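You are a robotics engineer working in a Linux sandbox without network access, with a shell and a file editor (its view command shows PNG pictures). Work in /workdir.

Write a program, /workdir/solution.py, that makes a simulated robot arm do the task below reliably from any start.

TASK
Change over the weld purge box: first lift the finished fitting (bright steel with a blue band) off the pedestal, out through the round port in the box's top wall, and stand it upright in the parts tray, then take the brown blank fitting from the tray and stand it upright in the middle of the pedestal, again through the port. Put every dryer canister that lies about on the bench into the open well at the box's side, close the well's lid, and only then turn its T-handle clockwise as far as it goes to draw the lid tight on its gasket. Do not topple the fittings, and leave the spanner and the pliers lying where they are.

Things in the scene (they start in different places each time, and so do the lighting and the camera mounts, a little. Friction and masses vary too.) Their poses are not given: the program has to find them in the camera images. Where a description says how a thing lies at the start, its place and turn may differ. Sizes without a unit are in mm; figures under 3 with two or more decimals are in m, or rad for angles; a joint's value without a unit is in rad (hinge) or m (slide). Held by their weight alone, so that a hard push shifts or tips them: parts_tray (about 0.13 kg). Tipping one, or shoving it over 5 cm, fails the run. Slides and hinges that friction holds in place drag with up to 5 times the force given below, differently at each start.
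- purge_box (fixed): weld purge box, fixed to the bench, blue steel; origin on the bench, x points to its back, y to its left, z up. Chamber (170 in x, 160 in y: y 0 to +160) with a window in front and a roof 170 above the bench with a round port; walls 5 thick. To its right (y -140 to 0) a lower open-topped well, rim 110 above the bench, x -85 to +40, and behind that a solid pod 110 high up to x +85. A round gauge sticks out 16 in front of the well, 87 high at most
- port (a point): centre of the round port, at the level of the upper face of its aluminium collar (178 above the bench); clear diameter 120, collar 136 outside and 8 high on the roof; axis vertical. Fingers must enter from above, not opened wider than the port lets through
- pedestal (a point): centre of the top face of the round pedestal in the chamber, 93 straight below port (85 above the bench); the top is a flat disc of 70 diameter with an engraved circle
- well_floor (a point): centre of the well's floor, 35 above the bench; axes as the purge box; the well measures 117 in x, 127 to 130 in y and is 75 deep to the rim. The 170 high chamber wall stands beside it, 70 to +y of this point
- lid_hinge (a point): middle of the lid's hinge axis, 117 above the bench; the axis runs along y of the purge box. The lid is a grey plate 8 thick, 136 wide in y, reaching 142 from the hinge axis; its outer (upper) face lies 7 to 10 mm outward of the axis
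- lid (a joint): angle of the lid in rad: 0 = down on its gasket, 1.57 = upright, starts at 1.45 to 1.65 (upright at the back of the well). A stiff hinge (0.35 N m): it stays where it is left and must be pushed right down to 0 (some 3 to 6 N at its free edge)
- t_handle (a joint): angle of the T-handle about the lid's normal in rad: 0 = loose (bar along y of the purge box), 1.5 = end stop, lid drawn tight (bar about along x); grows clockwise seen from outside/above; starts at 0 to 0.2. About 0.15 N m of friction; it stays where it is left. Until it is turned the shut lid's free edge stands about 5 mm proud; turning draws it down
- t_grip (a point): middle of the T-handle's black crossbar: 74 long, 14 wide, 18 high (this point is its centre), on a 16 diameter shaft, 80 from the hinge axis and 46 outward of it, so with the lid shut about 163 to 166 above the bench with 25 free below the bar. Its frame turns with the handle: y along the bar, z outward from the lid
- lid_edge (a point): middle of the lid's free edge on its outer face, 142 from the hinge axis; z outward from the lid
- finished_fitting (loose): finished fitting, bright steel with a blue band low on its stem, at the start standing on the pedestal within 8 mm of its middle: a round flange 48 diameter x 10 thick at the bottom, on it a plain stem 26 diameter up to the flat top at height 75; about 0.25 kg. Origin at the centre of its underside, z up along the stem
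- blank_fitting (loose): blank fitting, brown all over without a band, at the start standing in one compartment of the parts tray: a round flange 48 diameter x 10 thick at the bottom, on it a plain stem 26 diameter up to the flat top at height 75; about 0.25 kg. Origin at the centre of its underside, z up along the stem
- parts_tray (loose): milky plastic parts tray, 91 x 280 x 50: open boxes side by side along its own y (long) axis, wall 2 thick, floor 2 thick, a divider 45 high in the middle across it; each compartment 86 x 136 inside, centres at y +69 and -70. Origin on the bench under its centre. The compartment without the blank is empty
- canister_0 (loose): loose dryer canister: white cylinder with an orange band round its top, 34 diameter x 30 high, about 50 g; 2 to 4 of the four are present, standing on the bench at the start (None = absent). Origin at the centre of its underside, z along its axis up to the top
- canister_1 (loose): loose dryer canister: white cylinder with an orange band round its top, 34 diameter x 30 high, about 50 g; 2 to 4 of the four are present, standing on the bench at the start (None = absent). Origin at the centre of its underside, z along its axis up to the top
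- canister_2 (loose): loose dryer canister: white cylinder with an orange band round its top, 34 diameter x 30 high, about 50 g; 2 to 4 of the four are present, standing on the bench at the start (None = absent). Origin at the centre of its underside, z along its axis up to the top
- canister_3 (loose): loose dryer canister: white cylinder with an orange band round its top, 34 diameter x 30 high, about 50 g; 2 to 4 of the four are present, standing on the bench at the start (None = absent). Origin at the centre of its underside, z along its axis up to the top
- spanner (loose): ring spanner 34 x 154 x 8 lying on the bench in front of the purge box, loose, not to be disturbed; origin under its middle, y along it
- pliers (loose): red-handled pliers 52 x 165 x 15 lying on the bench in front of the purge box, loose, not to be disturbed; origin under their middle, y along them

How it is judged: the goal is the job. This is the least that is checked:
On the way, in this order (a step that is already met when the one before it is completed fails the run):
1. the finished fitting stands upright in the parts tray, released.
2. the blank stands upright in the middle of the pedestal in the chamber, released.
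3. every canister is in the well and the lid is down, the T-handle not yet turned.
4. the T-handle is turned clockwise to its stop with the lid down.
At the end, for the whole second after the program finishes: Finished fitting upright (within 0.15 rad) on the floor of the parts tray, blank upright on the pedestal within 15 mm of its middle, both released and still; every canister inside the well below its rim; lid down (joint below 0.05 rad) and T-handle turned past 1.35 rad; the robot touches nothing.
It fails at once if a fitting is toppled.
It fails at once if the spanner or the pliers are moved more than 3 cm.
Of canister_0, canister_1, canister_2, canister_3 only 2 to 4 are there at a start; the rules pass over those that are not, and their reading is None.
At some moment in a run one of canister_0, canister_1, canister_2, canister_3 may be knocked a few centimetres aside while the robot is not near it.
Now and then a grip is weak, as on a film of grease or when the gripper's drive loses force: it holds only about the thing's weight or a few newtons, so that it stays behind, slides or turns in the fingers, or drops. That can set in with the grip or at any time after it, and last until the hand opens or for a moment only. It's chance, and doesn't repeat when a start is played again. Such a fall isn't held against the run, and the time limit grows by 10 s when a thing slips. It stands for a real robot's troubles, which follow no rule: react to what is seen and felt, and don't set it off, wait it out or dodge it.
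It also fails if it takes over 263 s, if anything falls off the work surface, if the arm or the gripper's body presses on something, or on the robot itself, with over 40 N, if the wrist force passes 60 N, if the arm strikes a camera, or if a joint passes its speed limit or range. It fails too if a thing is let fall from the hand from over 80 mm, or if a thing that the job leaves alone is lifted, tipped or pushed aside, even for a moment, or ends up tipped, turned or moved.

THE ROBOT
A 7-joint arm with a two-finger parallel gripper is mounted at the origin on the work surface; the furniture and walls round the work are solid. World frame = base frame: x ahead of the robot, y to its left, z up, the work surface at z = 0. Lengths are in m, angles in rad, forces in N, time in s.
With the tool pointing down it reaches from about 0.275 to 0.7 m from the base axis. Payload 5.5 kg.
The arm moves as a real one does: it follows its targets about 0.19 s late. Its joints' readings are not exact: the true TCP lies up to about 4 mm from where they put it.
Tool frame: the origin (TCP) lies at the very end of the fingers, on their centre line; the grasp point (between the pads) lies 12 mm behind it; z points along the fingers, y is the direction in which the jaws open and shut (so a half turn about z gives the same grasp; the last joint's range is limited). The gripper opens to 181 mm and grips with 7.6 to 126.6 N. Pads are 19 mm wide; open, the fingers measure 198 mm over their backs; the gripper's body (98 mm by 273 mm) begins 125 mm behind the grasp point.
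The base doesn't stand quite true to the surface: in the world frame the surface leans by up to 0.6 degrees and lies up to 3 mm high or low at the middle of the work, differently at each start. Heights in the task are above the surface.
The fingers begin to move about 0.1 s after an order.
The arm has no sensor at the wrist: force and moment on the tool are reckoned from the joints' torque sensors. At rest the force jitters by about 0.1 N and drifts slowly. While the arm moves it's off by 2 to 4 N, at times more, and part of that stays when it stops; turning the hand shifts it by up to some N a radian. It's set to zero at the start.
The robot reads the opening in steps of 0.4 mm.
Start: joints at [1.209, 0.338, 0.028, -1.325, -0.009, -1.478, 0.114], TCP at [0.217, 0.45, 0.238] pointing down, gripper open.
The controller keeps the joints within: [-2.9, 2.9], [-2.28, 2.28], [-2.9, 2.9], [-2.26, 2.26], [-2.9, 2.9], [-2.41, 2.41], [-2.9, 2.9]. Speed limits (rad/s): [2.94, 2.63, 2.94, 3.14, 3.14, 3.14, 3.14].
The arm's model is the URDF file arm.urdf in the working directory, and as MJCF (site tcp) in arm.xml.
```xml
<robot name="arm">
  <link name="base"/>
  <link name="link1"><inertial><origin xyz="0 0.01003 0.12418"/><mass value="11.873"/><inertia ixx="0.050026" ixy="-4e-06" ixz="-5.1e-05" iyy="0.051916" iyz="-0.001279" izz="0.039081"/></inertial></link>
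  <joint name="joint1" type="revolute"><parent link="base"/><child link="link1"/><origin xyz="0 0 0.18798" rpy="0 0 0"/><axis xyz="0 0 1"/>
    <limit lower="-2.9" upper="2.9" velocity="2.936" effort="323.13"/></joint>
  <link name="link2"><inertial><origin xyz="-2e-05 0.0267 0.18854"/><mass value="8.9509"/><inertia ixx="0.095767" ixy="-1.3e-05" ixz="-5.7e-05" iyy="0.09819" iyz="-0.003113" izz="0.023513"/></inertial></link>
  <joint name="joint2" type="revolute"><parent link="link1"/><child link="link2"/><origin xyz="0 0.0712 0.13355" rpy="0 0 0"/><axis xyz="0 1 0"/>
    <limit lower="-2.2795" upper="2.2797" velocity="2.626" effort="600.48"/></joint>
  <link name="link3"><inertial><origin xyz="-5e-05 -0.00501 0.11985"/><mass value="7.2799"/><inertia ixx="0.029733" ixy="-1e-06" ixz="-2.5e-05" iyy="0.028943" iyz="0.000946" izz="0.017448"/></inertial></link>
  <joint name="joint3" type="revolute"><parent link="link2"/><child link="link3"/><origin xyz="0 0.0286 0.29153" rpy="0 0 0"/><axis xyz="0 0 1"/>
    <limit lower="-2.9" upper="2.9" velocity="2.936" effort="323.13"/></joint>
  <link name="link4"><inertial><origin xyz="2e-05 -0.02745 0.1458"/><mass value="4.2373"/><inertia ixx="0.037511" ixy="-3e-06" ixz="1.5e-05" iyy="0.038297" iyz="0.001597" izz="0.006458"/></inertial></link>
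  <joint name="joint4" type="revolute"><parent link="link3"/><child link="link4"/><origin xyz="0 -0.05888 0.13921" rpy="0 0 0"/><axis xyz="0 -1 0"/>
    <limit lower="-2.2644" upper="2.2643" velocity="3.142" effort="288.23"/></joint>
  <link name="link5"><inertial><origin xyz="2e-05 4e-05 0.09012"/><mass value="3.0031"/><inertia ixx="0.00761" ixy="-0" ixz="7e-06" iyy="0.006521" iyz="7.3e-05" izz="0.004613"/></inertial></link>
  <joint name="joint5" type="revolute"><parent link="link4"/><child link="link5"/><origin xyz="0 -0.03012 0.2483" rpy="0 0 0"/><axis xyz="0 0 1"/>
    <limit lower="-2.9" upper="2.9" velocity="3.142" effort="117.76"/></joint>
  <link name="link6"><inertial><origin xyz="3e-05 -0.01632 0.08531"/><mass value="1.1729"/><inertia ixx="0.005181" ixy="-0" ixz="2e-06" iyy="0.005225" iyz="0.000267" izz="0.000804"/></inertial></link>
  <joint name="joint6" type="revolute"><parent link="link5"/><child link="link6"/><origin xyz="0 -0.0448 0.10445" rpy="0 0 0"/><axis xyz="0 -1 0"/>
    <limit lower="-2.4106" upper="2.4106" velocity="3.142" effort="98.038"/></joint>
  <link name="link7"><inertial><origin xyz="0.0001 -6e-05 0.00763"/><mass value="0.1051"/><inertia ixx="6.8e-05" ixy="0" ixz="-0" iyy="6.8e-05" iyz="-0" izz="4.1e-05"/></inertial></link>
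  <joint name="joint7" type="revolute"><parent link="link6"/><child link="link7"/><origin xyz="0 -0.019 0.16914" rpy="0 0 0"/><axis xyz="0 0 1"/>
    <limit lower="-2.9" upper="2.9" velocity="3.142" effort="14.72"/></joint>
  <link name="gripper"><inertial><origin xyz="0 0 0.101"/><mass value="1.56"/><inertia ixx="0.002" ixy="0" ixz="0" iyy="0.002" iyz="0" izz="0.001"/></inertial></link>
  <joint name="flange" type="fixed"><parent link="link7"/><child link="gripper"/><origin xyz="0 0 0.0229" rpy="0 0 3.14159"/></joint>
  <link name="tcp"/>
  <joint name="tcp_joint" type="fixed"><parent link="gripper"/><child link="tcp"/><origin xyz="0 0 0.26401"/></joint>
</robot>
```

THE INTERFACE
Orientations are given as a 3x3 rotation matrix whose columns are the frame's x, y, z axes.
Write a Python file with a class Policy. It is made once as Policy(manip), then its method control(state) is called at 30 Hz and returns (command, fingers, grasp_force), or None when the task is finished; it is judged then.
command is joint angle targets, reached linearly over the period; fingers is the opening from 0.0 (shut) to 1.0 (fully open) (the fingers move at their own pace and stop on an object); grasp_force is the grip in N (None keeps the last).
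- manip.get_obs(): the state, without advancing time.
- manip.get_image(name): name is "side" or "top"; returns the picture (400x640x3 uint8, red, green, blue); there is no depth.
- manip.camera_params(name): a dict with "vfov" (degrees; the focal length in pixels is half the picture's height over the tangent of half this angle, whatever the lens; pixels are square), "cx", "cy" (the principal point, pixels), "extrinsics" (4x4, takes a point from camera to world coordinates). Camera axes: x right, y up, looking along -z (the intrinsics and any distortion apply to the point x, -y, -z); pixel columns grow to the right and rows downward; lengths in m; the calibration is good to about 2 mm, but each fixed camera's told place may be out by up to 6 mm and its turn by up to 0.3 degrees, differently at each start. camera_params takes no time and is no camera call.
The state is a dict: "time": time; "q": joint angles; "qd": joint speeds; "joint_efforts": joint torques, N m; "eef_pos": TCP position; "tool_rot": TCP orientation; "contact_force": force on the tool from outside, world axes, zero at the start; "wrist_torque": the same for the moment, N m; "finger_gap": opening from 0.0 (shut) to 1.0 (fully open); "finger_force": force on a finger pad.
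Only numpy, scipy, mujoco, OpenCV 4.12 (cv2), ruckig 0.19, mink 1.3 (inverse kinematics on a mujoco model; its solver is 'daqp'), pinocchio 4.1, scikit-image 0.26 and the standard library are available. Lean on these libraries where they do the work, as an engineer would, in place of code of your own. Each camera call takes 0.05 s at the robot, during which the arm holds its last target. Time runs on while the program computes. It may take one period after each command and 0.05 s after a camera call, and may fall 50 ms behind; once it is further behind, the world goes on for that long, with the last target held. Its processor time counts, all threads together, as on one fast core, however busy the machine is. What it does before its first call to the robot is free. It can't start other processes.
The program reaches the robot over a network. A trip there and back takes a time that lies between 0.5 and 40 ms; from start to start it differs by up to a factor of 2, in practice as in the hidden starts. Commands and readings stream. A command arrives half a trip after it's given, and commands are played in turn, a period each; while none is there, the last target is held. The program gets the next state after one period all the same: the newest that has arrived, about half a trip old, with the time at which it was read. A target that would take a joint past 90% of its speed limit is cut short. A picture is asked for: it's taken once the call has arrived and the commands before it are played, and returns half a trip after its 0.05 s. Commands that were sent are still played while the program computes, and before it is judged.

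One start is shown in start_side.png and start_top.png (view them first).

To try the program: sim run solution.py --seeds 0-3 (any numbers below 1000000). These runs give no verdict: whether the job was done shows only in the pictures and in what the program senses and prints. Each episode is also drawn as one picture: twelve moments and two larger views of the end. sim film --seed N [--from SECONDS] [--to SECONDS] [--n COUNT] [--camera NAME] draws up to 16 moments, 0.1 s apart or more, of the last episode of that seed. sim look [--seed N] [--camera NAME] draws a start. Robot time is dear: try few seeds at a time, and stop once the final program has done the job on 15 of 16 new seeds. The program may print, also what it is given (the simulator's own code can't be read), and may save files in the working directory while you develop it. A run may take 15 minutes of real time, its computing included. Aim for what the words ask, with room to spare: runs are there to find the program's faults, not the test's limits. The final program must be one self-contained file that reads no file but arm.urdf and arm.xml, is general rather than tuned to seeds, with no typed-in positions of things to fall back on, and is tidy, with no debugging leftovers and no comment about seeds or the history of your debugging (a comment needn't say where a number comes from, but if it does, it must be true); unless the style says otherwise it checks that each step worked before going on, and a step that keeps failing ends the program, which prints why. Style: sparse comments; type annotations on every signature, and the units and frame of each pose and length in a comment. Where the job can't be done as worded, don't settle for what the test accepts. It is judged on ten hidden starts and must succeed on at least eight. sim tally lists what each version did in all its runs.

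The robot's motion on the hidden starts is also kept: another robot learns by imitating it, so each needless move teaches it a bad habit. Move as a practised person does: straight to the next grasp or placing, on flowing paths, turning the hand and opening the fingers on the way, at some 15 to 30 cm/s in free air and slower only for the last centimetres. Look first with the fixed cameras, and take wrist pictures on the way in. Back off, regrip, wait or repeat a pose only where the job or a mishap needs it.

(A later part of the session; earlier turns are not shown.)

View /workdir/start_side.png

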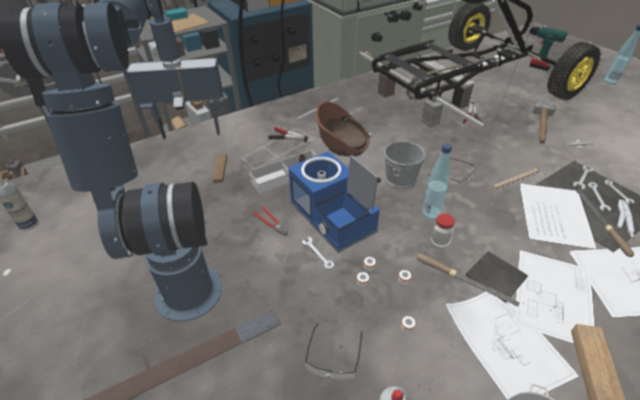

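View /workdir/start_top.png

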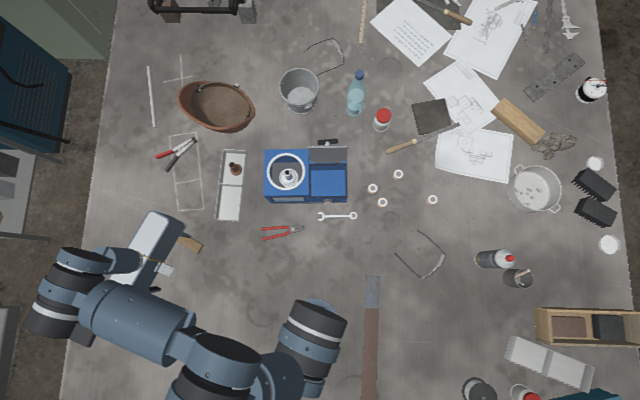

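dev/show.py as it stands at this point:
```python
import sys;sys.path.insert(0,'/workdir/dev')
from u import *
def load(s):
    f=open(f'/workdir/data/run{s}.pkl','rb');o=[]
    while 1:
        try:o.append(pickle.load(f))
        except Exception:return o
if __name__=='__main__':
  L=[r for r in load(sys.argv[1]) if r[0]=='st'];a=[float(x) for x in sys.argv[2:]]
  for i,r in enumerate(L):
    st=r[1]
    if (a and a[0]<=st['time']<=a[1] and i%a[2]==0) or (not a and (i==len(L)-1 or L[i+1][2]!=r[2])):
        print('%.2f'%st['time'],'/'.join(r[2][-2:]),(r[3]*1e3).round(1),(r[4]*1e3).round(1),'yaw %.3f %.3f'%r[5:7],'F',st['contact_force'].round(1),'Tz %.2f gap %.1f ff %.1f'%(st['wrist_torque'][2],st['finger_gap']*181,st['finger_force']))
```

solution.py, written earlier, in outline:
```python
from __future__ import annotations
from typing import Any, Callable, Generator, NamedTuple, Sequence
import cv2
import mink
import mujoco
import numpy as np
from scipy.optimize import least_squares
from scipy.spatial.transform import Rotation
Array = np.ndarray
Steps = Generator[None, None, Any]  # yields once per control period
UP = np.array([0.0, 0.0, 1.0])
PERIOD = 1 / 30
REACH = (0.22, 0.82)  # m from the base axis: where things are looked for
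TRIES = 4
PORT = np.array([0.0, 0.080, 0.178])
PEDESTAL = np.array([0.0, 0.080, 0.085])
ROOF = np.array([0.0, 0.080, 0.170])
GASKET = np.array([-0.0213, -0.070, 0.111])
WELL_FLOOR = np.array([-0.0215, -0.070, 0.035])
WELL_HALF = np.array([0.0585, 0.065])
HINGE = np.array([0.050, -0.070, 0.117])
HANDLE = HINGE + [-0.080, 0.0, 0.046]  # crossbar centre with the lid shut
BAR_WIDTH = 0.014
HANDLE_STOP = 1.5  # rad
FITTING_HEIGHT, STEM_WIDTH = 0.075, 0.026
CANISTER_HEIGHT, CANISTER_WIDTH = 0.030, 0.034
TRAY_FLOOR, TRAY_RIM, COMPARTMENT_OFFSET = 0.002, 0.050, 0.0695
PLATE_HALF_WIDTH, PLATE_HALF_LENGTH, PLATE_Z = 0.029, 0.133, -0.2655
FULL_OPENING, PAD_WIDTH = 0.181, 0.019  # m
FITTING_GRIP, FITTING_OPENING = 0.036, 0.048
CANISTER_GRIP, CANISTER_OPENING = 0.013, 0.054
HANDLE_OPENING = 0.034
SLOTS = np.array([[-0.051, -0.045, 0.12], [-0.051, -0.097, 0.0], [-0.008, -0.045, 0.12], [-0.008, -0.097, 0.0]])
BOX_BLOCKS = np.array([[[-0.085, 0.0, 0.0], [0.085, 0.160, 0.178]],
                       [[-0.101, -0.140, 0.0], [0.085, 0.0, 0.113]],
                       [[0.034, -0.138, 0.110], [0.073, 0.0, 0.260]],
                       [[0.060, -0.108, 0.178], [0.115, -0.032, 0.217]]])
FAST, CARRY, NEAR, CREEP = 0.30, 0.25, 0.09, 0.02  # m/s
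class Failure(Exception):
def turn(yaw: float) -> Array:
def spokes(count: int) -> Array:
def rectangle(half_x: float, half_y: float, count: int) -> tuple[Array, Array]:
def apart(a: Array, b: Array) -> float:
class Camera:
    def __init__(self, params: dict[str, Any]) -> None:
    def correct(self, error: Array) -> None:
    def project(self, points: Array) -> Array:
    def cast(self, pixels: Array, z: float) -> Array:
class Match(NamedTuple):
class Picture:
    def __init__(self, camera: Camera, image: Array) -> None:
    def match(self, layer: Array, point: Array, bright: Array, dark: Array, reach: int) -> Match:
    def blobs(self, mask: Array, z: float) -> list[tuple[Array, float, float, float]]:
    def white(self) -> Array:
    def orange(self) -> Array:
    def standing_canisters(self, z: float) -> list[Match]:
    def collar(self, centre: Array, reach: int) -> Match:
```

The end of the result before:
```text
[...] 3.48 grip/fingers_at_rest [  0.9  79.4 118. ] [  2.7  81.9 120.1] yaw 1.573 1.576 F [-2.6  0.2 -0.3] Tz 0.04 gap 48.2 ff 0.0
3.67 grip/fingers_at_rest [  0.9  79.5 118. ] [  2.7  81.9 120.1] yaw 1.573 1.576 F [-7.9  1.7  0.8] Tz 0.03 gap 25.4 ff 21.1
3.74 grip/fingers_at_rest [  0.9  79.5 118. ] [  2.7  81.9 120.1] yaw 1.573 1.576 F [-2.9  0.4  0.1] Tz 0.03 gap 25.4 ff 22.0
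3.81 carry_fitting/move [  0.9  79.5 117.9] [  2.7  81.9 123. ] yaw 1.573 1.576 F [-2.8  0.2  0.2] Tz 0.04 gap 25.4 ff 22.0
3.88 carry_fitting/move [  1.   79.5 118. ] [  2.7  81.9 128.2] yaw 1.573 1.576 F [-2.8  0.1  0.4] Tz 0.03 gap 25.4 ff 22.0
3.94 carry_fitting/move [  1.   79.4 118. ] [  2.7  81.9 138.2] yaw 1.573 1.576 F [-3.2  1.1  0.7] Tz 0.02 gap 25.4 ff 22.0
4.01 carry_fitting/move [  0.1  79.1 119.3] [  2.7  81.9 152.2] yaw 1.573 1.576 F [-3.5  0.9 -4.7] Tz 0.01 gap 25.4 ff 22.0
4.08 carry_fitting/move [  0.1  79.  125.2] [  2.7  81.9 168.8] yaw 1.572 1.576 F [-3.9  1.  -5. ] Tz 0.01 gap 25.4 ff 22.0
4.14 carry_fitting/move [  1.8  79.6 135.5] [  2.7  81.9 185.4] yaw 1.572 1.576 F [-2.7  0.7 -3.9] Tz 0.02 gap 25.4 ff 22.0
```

```bash
cd /workdir; python3 dev/show.py 1;python3 dev/show.py 1 9.8 11 2; python3 dev/show.py 2; python3 dev/show.py 2 3.7 5.2 2; python3 dev/show.py 2 44.3 45 2; sim film --seed 1 --from 9.5 --to 10.8 --n 6
```

View /workdir/pics/film_20_1.png

View /workdir/pics/film_20_2.png

```text
3.06 move_fitting/move [ -3.4  78.5 118.7] [ -1.3  79.4 121. ] yaw 1.473 1.473 F [ 1.2  3.2 -0.2] Tz -0.02 gap 48.2 ff 0.0
3.12 move_fitting/grip [ -3.5  78.5 118.4] [ -1.3  79.4 121. ] yaw 1.473 1.473 F [ 1.2  3.4 -0.3] Tz -0.02 gap 48.2 ff 0.0
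3.42 grip/fingers_at_rest [ -3.8  78.3 118.1] [ -1.4  79.2 121. ] yaw 1.473 1.473 F [1.9 3.5 1.7] Tz -0.03 gap 25.4 ff 22.0
6.46 carry_fitting/move [-16.7 298.1  35.6] [-13.5 298.1  33.8] yaw 1.477 1.473 F [ 0.9  3.2 -2.7] Tz -0.00 gap 25.8 ff 10.0
6.66 move_fitting/release [-17.1 298.2  32.7] [-16.5 298.1  35.1] yaw 1.476 1.473 F [2.8 3.5 1.4] Tz -0.09 gap 30.3 ff 0.0
8.79 move_fitting/move [111.5 283.7  35.3] [113.8 282.9  38. ] yaw 1.476 1.473 F [1.3 2.7 0.6] Tz -0.04 gap 48.2 ff 0.0
8.86 move_fitting/grip [111.2 283.9  35. ] [113.8 282.9  38. ] yaw 1.476 1.473 F [1.2 2.5 0.8] Tz -0.04 gap 48.2 ff 0.0
9.16 grip/fingers_at_rest [111.1 284.2  35.1] [114.  283.2  38.4] yaw 1.477 1.473 F [1.2 2.9 1.9] Tz -0.04 gap 25.4 ff 22.0
10.72 carry_fitting/move [ 77.9 210.1 271.9] [ 42.  156.1 265.4] yaw 1.481 1.473 F [ 2.4  3.6 -3.6] Tz -0.18 gap 25.4 ff 22.0
9.82 carry_fitting/move [114.4 285.5 115.2] [113.4 283.  170.3] yaw 1.475 1.473 F [ 2.1  2.5 -3.5] Tz -0.10 gap 25.4 ff 22.0
9.89 carry_fitting/move [114.8 285.3 133.4] [113.4 283.  186.9] yaw 1.474 1.473 F [ 1.6  2.6 -4.1] Tz -0.02 gap 25.4 ff 22.0
9.96 carry_fitting/move [114.8 285.3 151.8] [113.3 283.  203.6] yaw 1.474 1.473 F [ 1.9  1.5 -4.8] Tz -0.14 gap 25.4 ff 22.0
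10.03 carry_fitting/move [116.  285.7 169. ] [113.2 282.9 220.3] yaw 1.474 1.473 F [1.4 1.5 3. ] Tz -0.10 gap 25.4 ff 22.0
10.09 carry_fitting/move [116.7 287.1 176.1] [111.8 280.5 236.7] yaw 1.475 1.473 F [ 5.8  5.3 -3.6] Tz -0.14 gap 25.4 ff 22.0
10.16 carry_fitting/move [110.8 283.6 182.2] [108.2 274.2 250.5] yaw 1.476 1.473 F [ 1.6  0.9 -2.8] Tz -0.18 gap 25.4 ff 22.0
10.22 carry_fitting/move [106.3 279.1 190.4] [102.6 264.2 259.8] yaw 1.475 1.473 F [ 2.7  4.2 -7.7] Tz -0.11 gap 25.4 ff 22.0
10.29 carry_fitting/move [101.8 272.1 203. ] [ 94.9 250.6 264.7] yaw 1.468 1.473 F [ 3.2  2.8 -3.1] Tz -0.12 gap 25.4 ff 22.0
10.36 carry_fitting/move [ 96.6 268.5 218.4] [ 86.8 236.1 265.6] yaw 1.463 1.473 F [ 2.2  3.3 -3.6] Tz -0.15 gap 25.4 ff 22.0
10.43 carry_fitting/move [ 92.3 261.6 235.4] [ 78.6 221.6 265.6] yaw 1.463 1.473 F [ 0.9  3.8 -3.8] Tz -0.09 gap 25.4 ff 22.0
10.49 carry_fitting/move [ 89.5 252.8 252.3] [ 70.5 207.  265.5] yaw 1.473 1.473 F [ 2.6  1.5 -0.6] Tz -0.11 gap 25.4 ff 22.0
10.56 carry_fitting/move [ 87.5 248.  266.9] [ 62.4 192.5 265.5] yaw 1.489 1.473 F [ 1.7  5.5 -0.3] Tz -0.08 gap 25.4 ff 22.0
10.62 carry_fitting/move [ 85.7 236.3 275.2] [ 54.2 177.9 265.4] yaw 1.491 1.473 F [ 3.8  4.2 -0.5] Tz -0.17 gap 25.4 ff 22.0
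10.69 carry_fitting/move [ 80.5 219.8 274.4] [ 46.1 163.4 265.4] yaw 1.485 1.473 F [ 1.6  3.6 -1.6] Tz -0.07 gap 25.4 ff 22.0
3.42 move_fitting/move [ -1.3  83.6 118. ] [  1.3  82.4 121. ] yaw 1.591 1.587 F [ 1.2 -0.5 -0.3] Tz -0.02 gap 48.2 ff 0.0
3.48 move_fitting/grip [ -1.4  83.6 117.9] [  1.3  82.4 121. ] yaw 1.591 1.587 F [ 1.1 -0.5 -0.1] Tz -0.04 gap 48.2 ff 0.0
3.78 grip/fingers_at_rest [ -1.4  83.4 118.1] [  1.3  82.2 121.3] yaw 1.591 1.587 F [ 0.7 -0.5  1.4] Tz -0.04 gap 25.4 ff 22.0
4.28 carry_fitting/move [  0.3  83.5 155.8] [  1.3  82.2 211.6] yaw 1.590 1.587 F [ 1.2  0.6 -1.2] Tz 0.05 gap 24.7 ff 7.6
4.55 move_fitting/release [  5.9  84.2 180.4] [  0.7  83.3 163.7] yaw 1.587 1.587 F [1.1 0.9 1.5] Tz 0.04 gap 17.8 ff 0.0
6.55 move_fitting/move [ -1.1  83.1 118.4] [  1.3  82.4 121. ] yaw 1.589 1.587 F [ 0.9  0.  -0. ] Tz 0.01 gap 48.2 ff 0.0
6.62 move_fitting/grip [ -1.1  83.  118.4] [  1.3  82.4 121. ] yaw 1.589 1.587 F [ 0.7  0.1 -0.1] Tz 0.01 gap 48.2 ff 0.0
6.92 grip/fingers_at_rest [ -1.   82.9 118.6] [  1.4  82.4 121.3] yaw 1.589 1.587 F [0.7 0.2 1.3] Tz 0.03 gap 25.4 ff 22.0
10.28 carry_fitting/move [-213.3  314.9   37.2] [-210.4  316.3   35.1] yaw 1.590 1.587 F [ 0.4 -0.2 -3.6] Tz -0.01 gap 25.8 ff 10.0
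10.48 move_fitting/release [-213.2  314.4   34.3] [-213.3  315.    36.7] yaw 1.589 1.587 F [0.3 0.5 0. ] Tz -0.02 gap 30.3 ff 0.0
12.65 move_fitting/move [-80.4 318.3  35. ] [-76.7 316.8  38. ] yaw 1.593 1.587 F [ 0.5 -0.5 -0.2] Tz -0.04 gap 48.2 ff 0.0
12.72 move_fitting/grip [-80.3 318.   34.7] [-76.7 316.8  38. ] yaw 1.593 1.587 F [ 0.6 -0.5 -0.1] Tz -0.04 gap 48.2 ff 0.0
13.04 grip/fingers_at_rest [-79.1 317.   35.2] [-76.5 317.3  38.4] yaw 1.591 1.587 F [ 0.1 -0.  -0.8] Tz -0.01 gap 25.4 ff 22.0
13.54 carry_fitting/move [-77.4 319.7  74.6] [-76.5 317.2 128.6] yaw 1.591 1.587 F [-0.7  0.4 -2.5] Tz 0.01 gap 24.7 ff 18.2
13.81 move_fitting/release [-72.2 324.7 102.1] [-77.1 319.9  82.5] yaw 1.591 1.587 F [1.9 0.6 0.7] Tz 0.01 gap 17.8 ff 0.0
15.47 move_fitting/move [-78.2 314.4  34.9] [-76.7 316.7  38. ] yaw 1.586 1.587 F [-0.3  1.   0.6] Tz 0.07 gap 48.2 ff 0.0
15.54 move_fitting/grip [-78.2 314.4  34.9] [-76.7 316.7  38. ] yaw 1.586 1.587 F [-0.3  1.   0.5] Tz 0.08 gap 48.2 ff 0.0
15.84 grip/fingers_at_rest [-77.9 314.6  34.9] [-76.4 316.9  38. ] yaw 1.586 1.587 F [-0.3  1.3  2.4] Tz 0.08 gap 25.4 ff 22.0
19.11 carry_fitting/move [ -1.3  76.8 116.6] [ -0.   80.  114.8] yaw 1.584 1.587 F [-0.3  1.  -2.2] Tz 0.07 gap 25.8 ff 10.0
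19.31 move_fitting/release [ -1.6  75.5 113. ] [ -1.3  76.7 115.9] yaw 1.583 1.587 F [0.9 1.3 1. ] Tz 0.10 gap 30.3 ff 0.0
22.01 search_for_canisters/move [-58.6 198.7 291.3] [-60. 200. 290.] yaw -0.003 -0.000 F [-1.4 -2.8  0.1] Tz -0.06 gap 48.2 ff 0.0
25.57 pick_canister/move [ -98.6 -316.1   10.4] [ -95.  -315.8   13. ] yaw -0.003 0.000 F [-2.  -1.5 -0.6] Tz -0.12 gap 53.9 ff 0.0
25.64 pick_canister/grip [ -98.6 -315.9   10.3] [ -95.  -315.8   13. ] yaw -0.003 0.000 F [-2.2 -1.5 -0.8] Tz -0.13 gap 53.9 ff 0.0
25.94 grip/fingers_at_rest [ -97.2 -315.8   12.3] [ -94.8 -315.6   13. ] yaw -0.005 -0.000 F [-1.5 -1.7 -0.9] Tz -0.08 gap 33.0 ff 12.0
28.44 put_in_well/move [-54.8 -43.7  51.2] [-51. -45.  52.] yaw 0.004 0.000 F [-1.6 -2.  -1.4] Tz -0.07 gap 33.0 ff 12.0
28.48 stow_canisters/put_in_well [-54.6 -43.5  50.5] [-54.6 -43.5  50.5] yaw 0.004 0.000 F [-2.2  0.6 12.2] Tz 0.05 gap 33.0 ff 12.0
31.77 pick_canister/move [   8.  -383.7   10. ] [  11.4 -383.3   13. ] yaw -0.003 0.000 F [-1.3 -0.9 -0.3] Tz -0.08 gap 53.9 ff 0.0
31.84 pick_canister/grip [   8.  -383.7   10. ] [  11.4 -383.3   13. ] yaw -0.003 0.000 F [-1.3 -0.8 -0.3] Tz -0.08 gap 53.9 ff 0.0
32.14 grip/fingers_at_rest [   7.4 -383.3    9.5] [  11.  -383.    13.1] yaw -0.002 -0.000 F [-1.6 -1.   5.8] Tz -0.10 gap 33.0 ff 12.0
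35.17 put_in_well/move [-54.  -96.7  47.2] [-51. -97.  50.] yaw 0.002 0.000 F [-2.9 -1.9 -1.1] Tz -0.19 gap 33.0 ff 12.0
35.21 stow_canisters/put_in_well [-54.  -96.7  47.2] [-51. -97.  50.] yaw 0.002 0.000 F [-2.9 -1.8 -1.1] Tz -0.19 gap 33.0 ff 12.0
38.81 pick_canister/move [ -64.6 -534.    10.1] [ -65.1 -538.    13. ] yaw 0.004 0.000 F [-2.1 -1.1  0.2] Tz -0.14 gap 53.9 ff 0.0
38.88 pick_canister/grip [ -64.8 -534.    10. ] [ -65.1 -538.    13. ] yaw 0.004 0.000 F [-2.  -1.1  0.4] Tz -0.14 gap 53.9 ff 0.0
39.17 grip/fingers_at_rest [ -65.9 -534.6   10.3] [ -65.2 -538.2   13.8] yaw 0.002 -0.000 F [-2.  -0.9  0.3] Tz -0.14 gap 33.0 ff 12.0
42.41 put_in_well/move [-11.7 -44.   50.5] [ -8. -45.  52.] yaw 0.003 0.000 F [-2.8 -1.5  8.9] Tz -0.04 gap 33.0 ff 12.0
42.44 stow_canisters/put_in_well [-11.4 -43.8  50. ] [-11.4 -43.8  50. ] yaw 0.003 0.000 F [-2.5  0.4 12.3] Tz 0.07 gap 33.0 ff 12.0
44.77 close_lid/move [ 83.  -64.5 239.6] [ 65.6 -70.  240.6] yaw 1.575 1.571 F [ 0.6 -0.1 -1.2] Tz -0.01 gap 0.4 ff 0.0
3.75 grip/fingers_at_rest [ -1.3  83.4 118.1] [  1.3  82.2 121.3] yaw 1.591 1.587 F [ 0.3 -0.9  1. ] Tz -0.03 gap 25.4 ff 22.0
3.82 carry_fitting/move [ -1.4  83.4 118.1] [  1.3  82.2 122.7] yaw 1.590 1.587 F [ 0.7 -0.4  1.6] Tz -0.04 gap 25.4 ff 22.0
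3.88 carry_fitting/move [ -1.3  83.4 118.1] [  1.3  82.2 125.9] yaw 1.590 1.587 F [ 0.9 -0.3  0.9] Tz -0.05 gap 25.4 ff 22.0
3.95 carry_fitting/move [ -1.3  83.4 118.1] [  1.3  82.2 133.9] yaw 1.590 1.587 F [ 0.8 -0.4  0.5] Tz -0.04 gap 25.8 ff 8.9
4.02 carry_fitting/move [ -1.6  83.3 118.3] [  1.3  82.2 145.9] yaw 1.591 1.587 F [ 1.3 -0.7 -2.2] Tz -0.06 gap 25.8 ff 8.4
4.08 carry_fitting/move [ -2.6  82.8 121.3] [  1.3  82.2 161.6] yaw 1.591 1.587 F [ 0.9 -0.7 -2.3] Tz -0.02 gap 25.8 ff 8.4
4.15 carry_fitting/move [ -1.9  83.1 129.2] [  1.3  82.2 178.3] yaw 1.591 1.587 F [-0.4 -1.  -2.9] Tz -0.07 gap 25.8 ff 8.4
4.22 carry_fitting/move [ -0.6  83.7 141.3] [  1.3  82.2 195. ] yaw 1.591 1.587 F [-0.3  1.1 -1.6] Tz 0.04 gap 25.8 ff 8.4
4.28 carry_fitting/move [  0.3  83.5 155.8] [  1.3  82.2 211.6] yaw 1.590 1.587 F [ 1.2  0.6 -1.2] Tz 0.05 gap 24.7 ff 7.6
4.35 move_fitting/release [  1.1  83.  171.7] [  0.7  83.3 163.7] yaw 1.589 1.587 F [ 1.4  0.6 -0.4] Tz 0.05 gap 6.4 ff 0.0
4.42 move_fitting/release [  3.4  83.1 186.4] [  0.7  83.3 163.7] yaw 1.587 1.587 F [-0.4 -0.2  6.9] Tz 0.08 gap 1.5 ff 0.0
4.48 move_fitting/release [  6.6  84.4 187.6] [  0.7  83.3 163.7] yaw 1.587 1.587 F [0.8 1.1 4. ] Tz 0.08 gap 5.7 ff 0.0
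4.55 move_fitting/release [  5.9  84.2 180.4] [  0.7  83.3 163.7] yaw 1.587 1.587 F [1.1 0.9 1.5] Tz 0.04 gap 17.8 ff 0.0
4.62 move_fitting/move [  2.9  82.8 173.8] [  0.7  83.3 165.7] yaw 1.587 1.587 F [ 0.4  0.3 -0.9] Tz 0.08 gap 31.9 ff 0.0
4.68 move_fitting/move [  2.2  82.3 170.7] [  0.7  83.3 171.7] yaw 1.587 1.587 F [ 0.3 -0.2 -0.2] Tz -0.01 gap 43.6 ff 0.0
4.75 move_fitting/move [  2.7  82.  170.2] [  0.7  83.3 181.7] yaw 1.586 1.587 F [1.4 0.3 0.9] Tz 0.02 gap 47.0 ff 0.0
4.82 move_fitting/move [  2.7  81.6 170.3] [  0.7  83.2 195.3] yaw 1.585 1.587 F [ 2.4  0.4 -0.2] Tz 0.03 gap 47.8 ff 0.0
4.88 move_fitting/move [  0.7  80.4 172.8] [  0.7  83.2 206.8] yaw 1.584 1.587 F [ 1.4 -0.4 -1.8] Tz 0.02 gap 47.8 ff 0.0
4.95 move_fitting/move [  0.4  79.9 180.4] [  0.8  83.1 214.3] yaw 1.583 1.587 F [ 0.3 -0.3 -1.2] Tz -0.01 gap 47.8 ff 0.0
5.02 move_fitting/move [  1.5  80.  190.3] [  1.   82.9 217.8] yaw 1.582 1.587 F [ 0.8  1.5 -1. ] Tz 0.11 gap 48.2 ff 0.0
5.08 move_fitting/move [  2.4  80.2 200.1] [  1.1  82.7 216.5] yaw 1.582 1.587 F [ 1.   0.3 -0. ] Tz 0.03 gap 48.2 ff 0.0
5.15 move_fitting/move [  3.   80.2 207.7] [  1.3  82.5 211. ] yaw 1.581 1.587 F [ 0.6 -0.7  1. ] Tz -0.02 gap 48.2 ff 0.0
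44.34 close_lid/move [ 68.2 -58.8 294.3] [ 89.4 -70.  264. ] yaw 1.447 1.571 F [1.2 0.2 2.3] Tz 0.04 gap 0.4 ff 0.0
44.41 close_lid/move [ 79.5 -60.9 287.4] [ 89.4 -70.  251.1] yaw 1.499 1.571 F [ 1.7 -0.3  0.6] Tz -0.01 gap 0.4 ff 0.0
44.48 close_lid/move [ 84.4 -62.7 279.5] [ 88.  -70.  242.4] yaw 1.534 1.571 F [ 0.3 -0.8 -0.3] Tz -0.05 gap 0.4 ff 0.0
44.54 close_lid/move [ 88.6 -64.5 272.3] [ 82.8 -70.  238.8] yaw 1.553 1.571 F [ 0.1 -0.4  1.3] Tz 0.01 gap 0.4 ff 0.0
44.61 close_lid/move [ 91.3 -64.9 261.3] [ 77.1 -70.  239.2] yaw 1.564 1.571 F [ 1.4  0.4 -0. ] Tz 0.06 gap 0.4 ff 0.0
44.67 close_lid/move [ 89.6 -65.  249.7] [ 72.5 -70.  239.9] yaw 1.570 1.571 F [ 1.4  0.8 -1.2] Tz 0.08 gap 0.4 ff 0.0
44.74 close_lid/move [ 85.3 -64.8 241.7] [ 67.9 -70.  240.4] yaw 1.574 1.571 F [ 0.3  0.1 -2.2] Tz 0.01 gap 0.4 ff 0.0
picture: /workdir/pics/part_0_1.png
```

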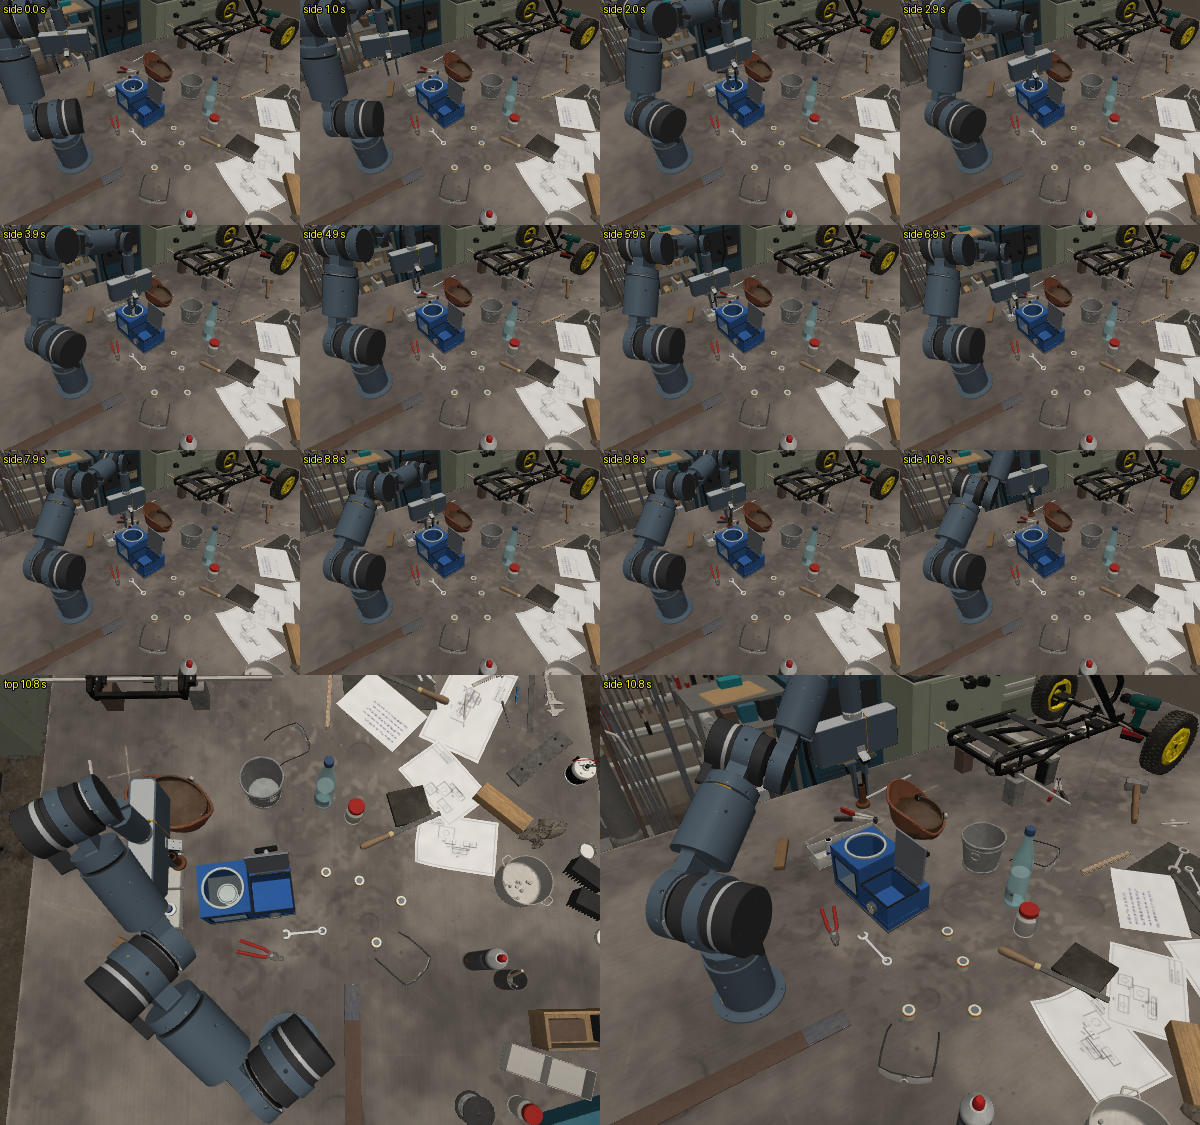

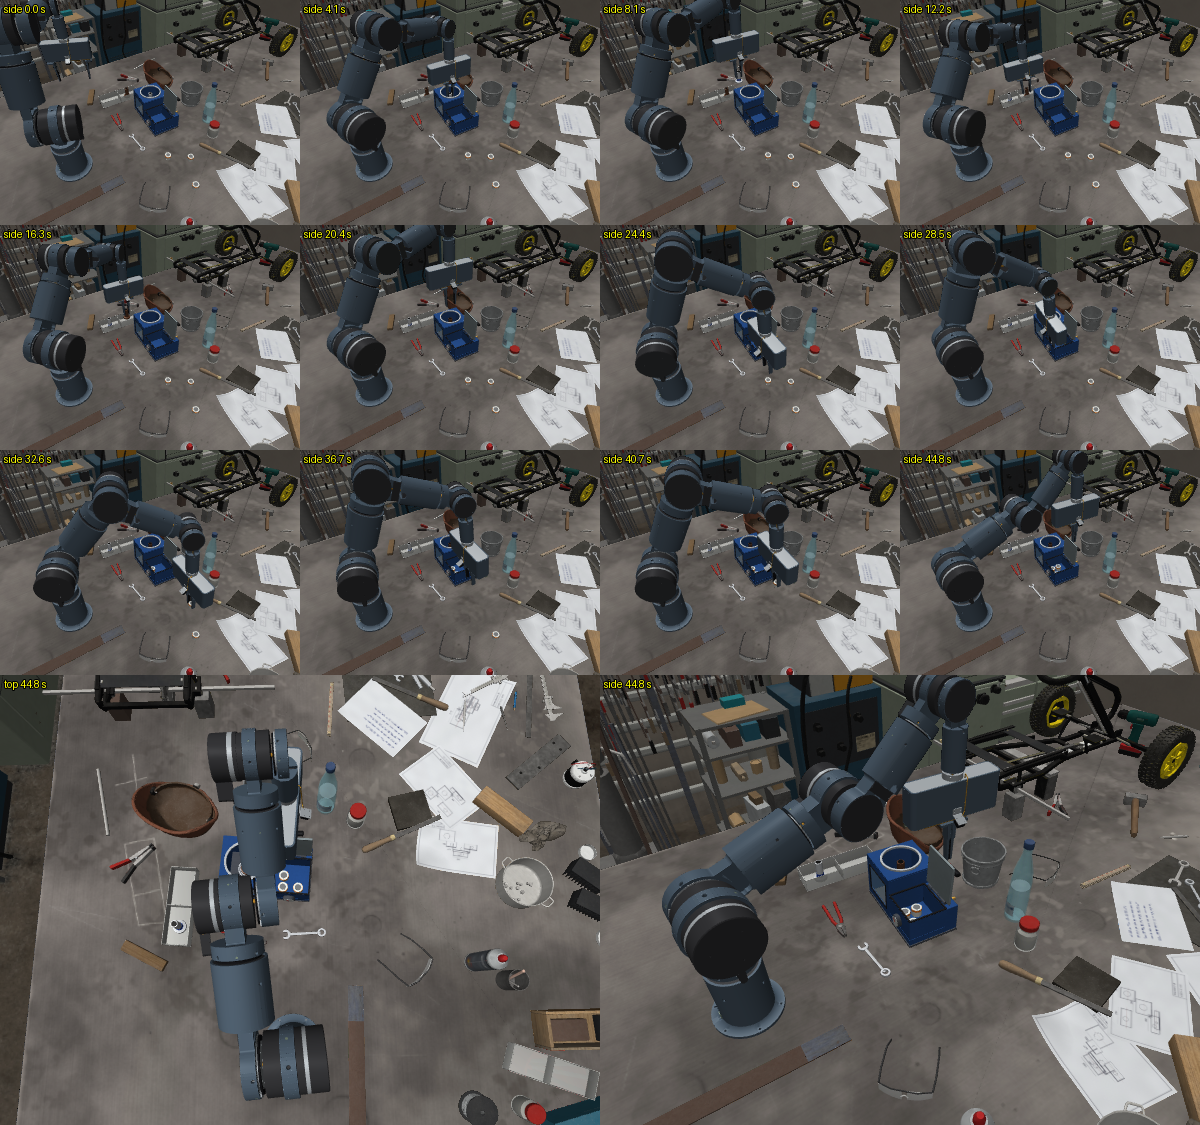

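```bash
cd /workdir/dev; cat > dyn2.py <<'E'
from show import *
from scipy.optimize import least_squares
from scipy.signal import lfilter
dt=1/120
def sim(u,p,gate):
    d,ta,de,ki,v0=p;tt=np.arange(len(u))*dt;u=np.interp(tt-d,tt,u);a=np.exp(-dt/ta)
    r=lfilter([1-a],[1,-a],u-u[0])+u[0];v=np.abs(np.gradient(r,dt));g=1/(1+(v/v0)**2);q=u[0];I=0;o=[]
    for ui,ri,gi in zip(u.tolist(),r.tolist(),g.tolist()):
        e=ui+I-q;q+=(e-max(-de,min(de,e)))*(1-a);I+=ki*gi*(ri-q)*dt;o.append(q)
    return np.array(o)
if __name__=='__main__':
 for s in(3,0):
  L=[r for r in load(s) if r[0]=='st' and r[-1] is not None and r[1]['time']<28][1:]
  t=np.array([r[1]['time'] for r in L]);t-=t[0];q=np.array([r[1]['q'] for r in L]);c=np.array([r[-1][0] for r in L]);tc=np.r_[t[1:],t[-1]+1/30];tt=np.arange(0,t[-1],dt)
  for j in(0,1,3,5):
    u=np.interp(tt,tc,c[:,j]);r=least_squares(lambda p:(np.interp(t,tt,sim(u,p,0))-q[:,j])[20:]*1e3,[.1,.1,.004,3,.1],x_scale=[.1,.1,.004,3,.1],bounds=(1e-5,20),max_nfev=30,loss='soft_l1')
    print(s,j,r.x,r.fun.std())
E
python3 dyn2.py; cat > t2.py <<'E'
from show import *
sys.path.insert(0,'..');import solution as S,time
for s in sys.argv[1:]:
  R=load(s);cams={n:S.Camera(p) for n,p in R[0][1].items()}
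  for r in R:
    if r[0]=='im':
        t=time.time();p=S.Picture(cams[r[1]],r[3]);f=p.standing_canisters(.03);t=time.time()-t
        print(s,'%.1f'%r[2]['time'],r[1],'%.3f'%t,[(*m.point[:2].round(3).tolist(),round(m.score,1),round(p.share(p.orange(),m.point,7),2)) for m in f])
E
python3 t2.py 2
```

```text
3 0 [0.1237 0.084  0.0041 2.2767 0.0842] 0.9239145329905418
3 1 [0.1483 0.0664 0.0035 0.9675 0.2794] 1.5153019030024304
3 3 [0.117  0.096  0.0038 4.4756 0.0397] 1.4584574704750906
3 5 [0.1039 0.1076 0.0019 1.8715 0.0366] 1.6483348456548719
0 0 [0.1206 0.0828 0.0027 4.4192 0.0032] 11.475385377455549
0 1 [0.1294 0.0751 0.0036 8.875  0.0268] 12.091642176104282
0 3 [0.1111 0.0936 0.004  7.0708 0.0458] 19.470320089978955
0 5 [ 0.0835  0.1245  0.0036  6.8017 20.    ] 5.651684982527767
2 0.1 top 0.008 [(0.569, -0.318, 2.5, 0.05), (0.477, -0.464, 2.5, 0.07), (0.469, -0.24, 2.6, 0.04), (0.211, 0.593, 1.6, 0.08)]
2 0.1 side 0.008 [(0.469, -0.234, 2.5, 0.1), (0.568, -0.312, 2.5, 0.13), (0.476, -0.459, 2.5, 0.11)]
2 3.6 top 0.007 [(0.569, -0.318, 2.5, 0.05), (0.477, -0.464, 2.5, 0.06), (0.469, -0.24, 2.6, 0.04)]
2 3.6 side 0.006 [(0.469, -0.234, 2.5, 0.09), (0.568, -0.312, 2.5, 0.13), (0.476, -0.459, 2.5, 0.11)]
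2 6.7 top 0.007 [(0.569, -0.318, 2.5, 0.05), (0.477, -0.464, 2.5, 0.06), (0.469, -0.24, 2.6, 0.04)]
2 6.8 side 0.006 [(0.469, -0.234, 2.5, 0.09), (0.568, -0.312, 2.5, 0.12), (0.476, -0.459, 2.5, 0.11)]
2 12.8 top 0.006 [(0.569, -0.318, 2.5, 0.05), (0.477, -0.464, 2.5, 0.07), (0.469, -0.24, 2.6, 0.05)]
2 12.9 side 0.005 [(0.469, -0.234, 2.5, 0.09), (0.568, -0.312, 2.5, 0.12), (0.476, -0.459, 2.5, 0.11)]
2 15.6 top 0.006 [(0.569, -0.318, 2.5, 0.05), (0.477, -0.464, 2.5, 0.07), (0.469, -0.24, 2.6, 0.05)]
2 15.7 side 0.005 [(0.469, -0.234, 2.5, 0.1), (0.568, -0.312, 2.5, 0.12), (0.476, -0.459, 2.5, 0.11)]
2 19.4 top 0.007 [(0.569, -0.318, 2.5, 0.05), (0.477, -0.464, 2.5, 0.06), (0.469, -0.24, 2.6, 0.04)]
2 19.5 side 0.006 [(0.469, -0.234, 2.5, 0.1), (0.568, -0.312, 2.5, 0.12), (0.476, -0.459, 2.5, 0.11)]
2 22.1 top 0.006 [(0.569, -0.318, 2.5, 0.05), (0.477, -0.464, 2.5, 0.07), (0.469, -0.24, 2.6, 0.05)]
2 22.2 side 0.006 [(0.469, -0.234, 2.5, 0.1), (0.568, -0.312, 2.5, 0.12), (0.476, -0.459, 2.5, 0.11)]
2 24.3 side 0.006 [(0.469, -0.234, 2.5, 0.1), (0.568, -0.312, 2.5, 0.12), (0.476, -0.459, 2.5, 0.11)]
2 25.7 top 0.006 [(0.477, -0.464, 2.5, 0.07)]
2 25.8 side 0.007 [(0.568, -0.312, 2.5, 0.12), (0.476, -0.459, 2.5, 0.11)]
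2 28.6 top 0.004 [(0.569, -0.318, 2.5, 0.05), (0.477, -0.464, 2.5, 0.07)]
2 28.6 side 0.006 [(0.568, -0.312, 2.5, 0.12), (0.476, -0.459, 2.5, 0.11)]
2 30.5 side 0.006 [(0.568, -0.312, 2.5, 0.12), (0.476, -0.459, 2.5, 0.11)]
2 31.9 top 0.006 [(0.477, -0.464, 2.5, 0.07)]
2 32.0 side 0.006 [(0.476, -0.459, 2.5, 0.11)]
2 35.3 top 0.005 [(0.477, -0.464, 2.5, 0.06)]
2 35.4 side 0.006 [(0.476, -0.459, 2.5, 0.11)]
2 37.5 side 0.006 [(0.476, -0.459, 2.5, 0.11)]
2 39.0 top 0.005 [(0.549, 0.028, 2.3, 0.04), (0.546, -0.027, 2.3, 0.05)]
2 39.0 side 0.005 []
2 42.5 top 0.004 [(0.546, -0.026, 2.4, 0.06)]
2 42.6 side 0.006 []
```

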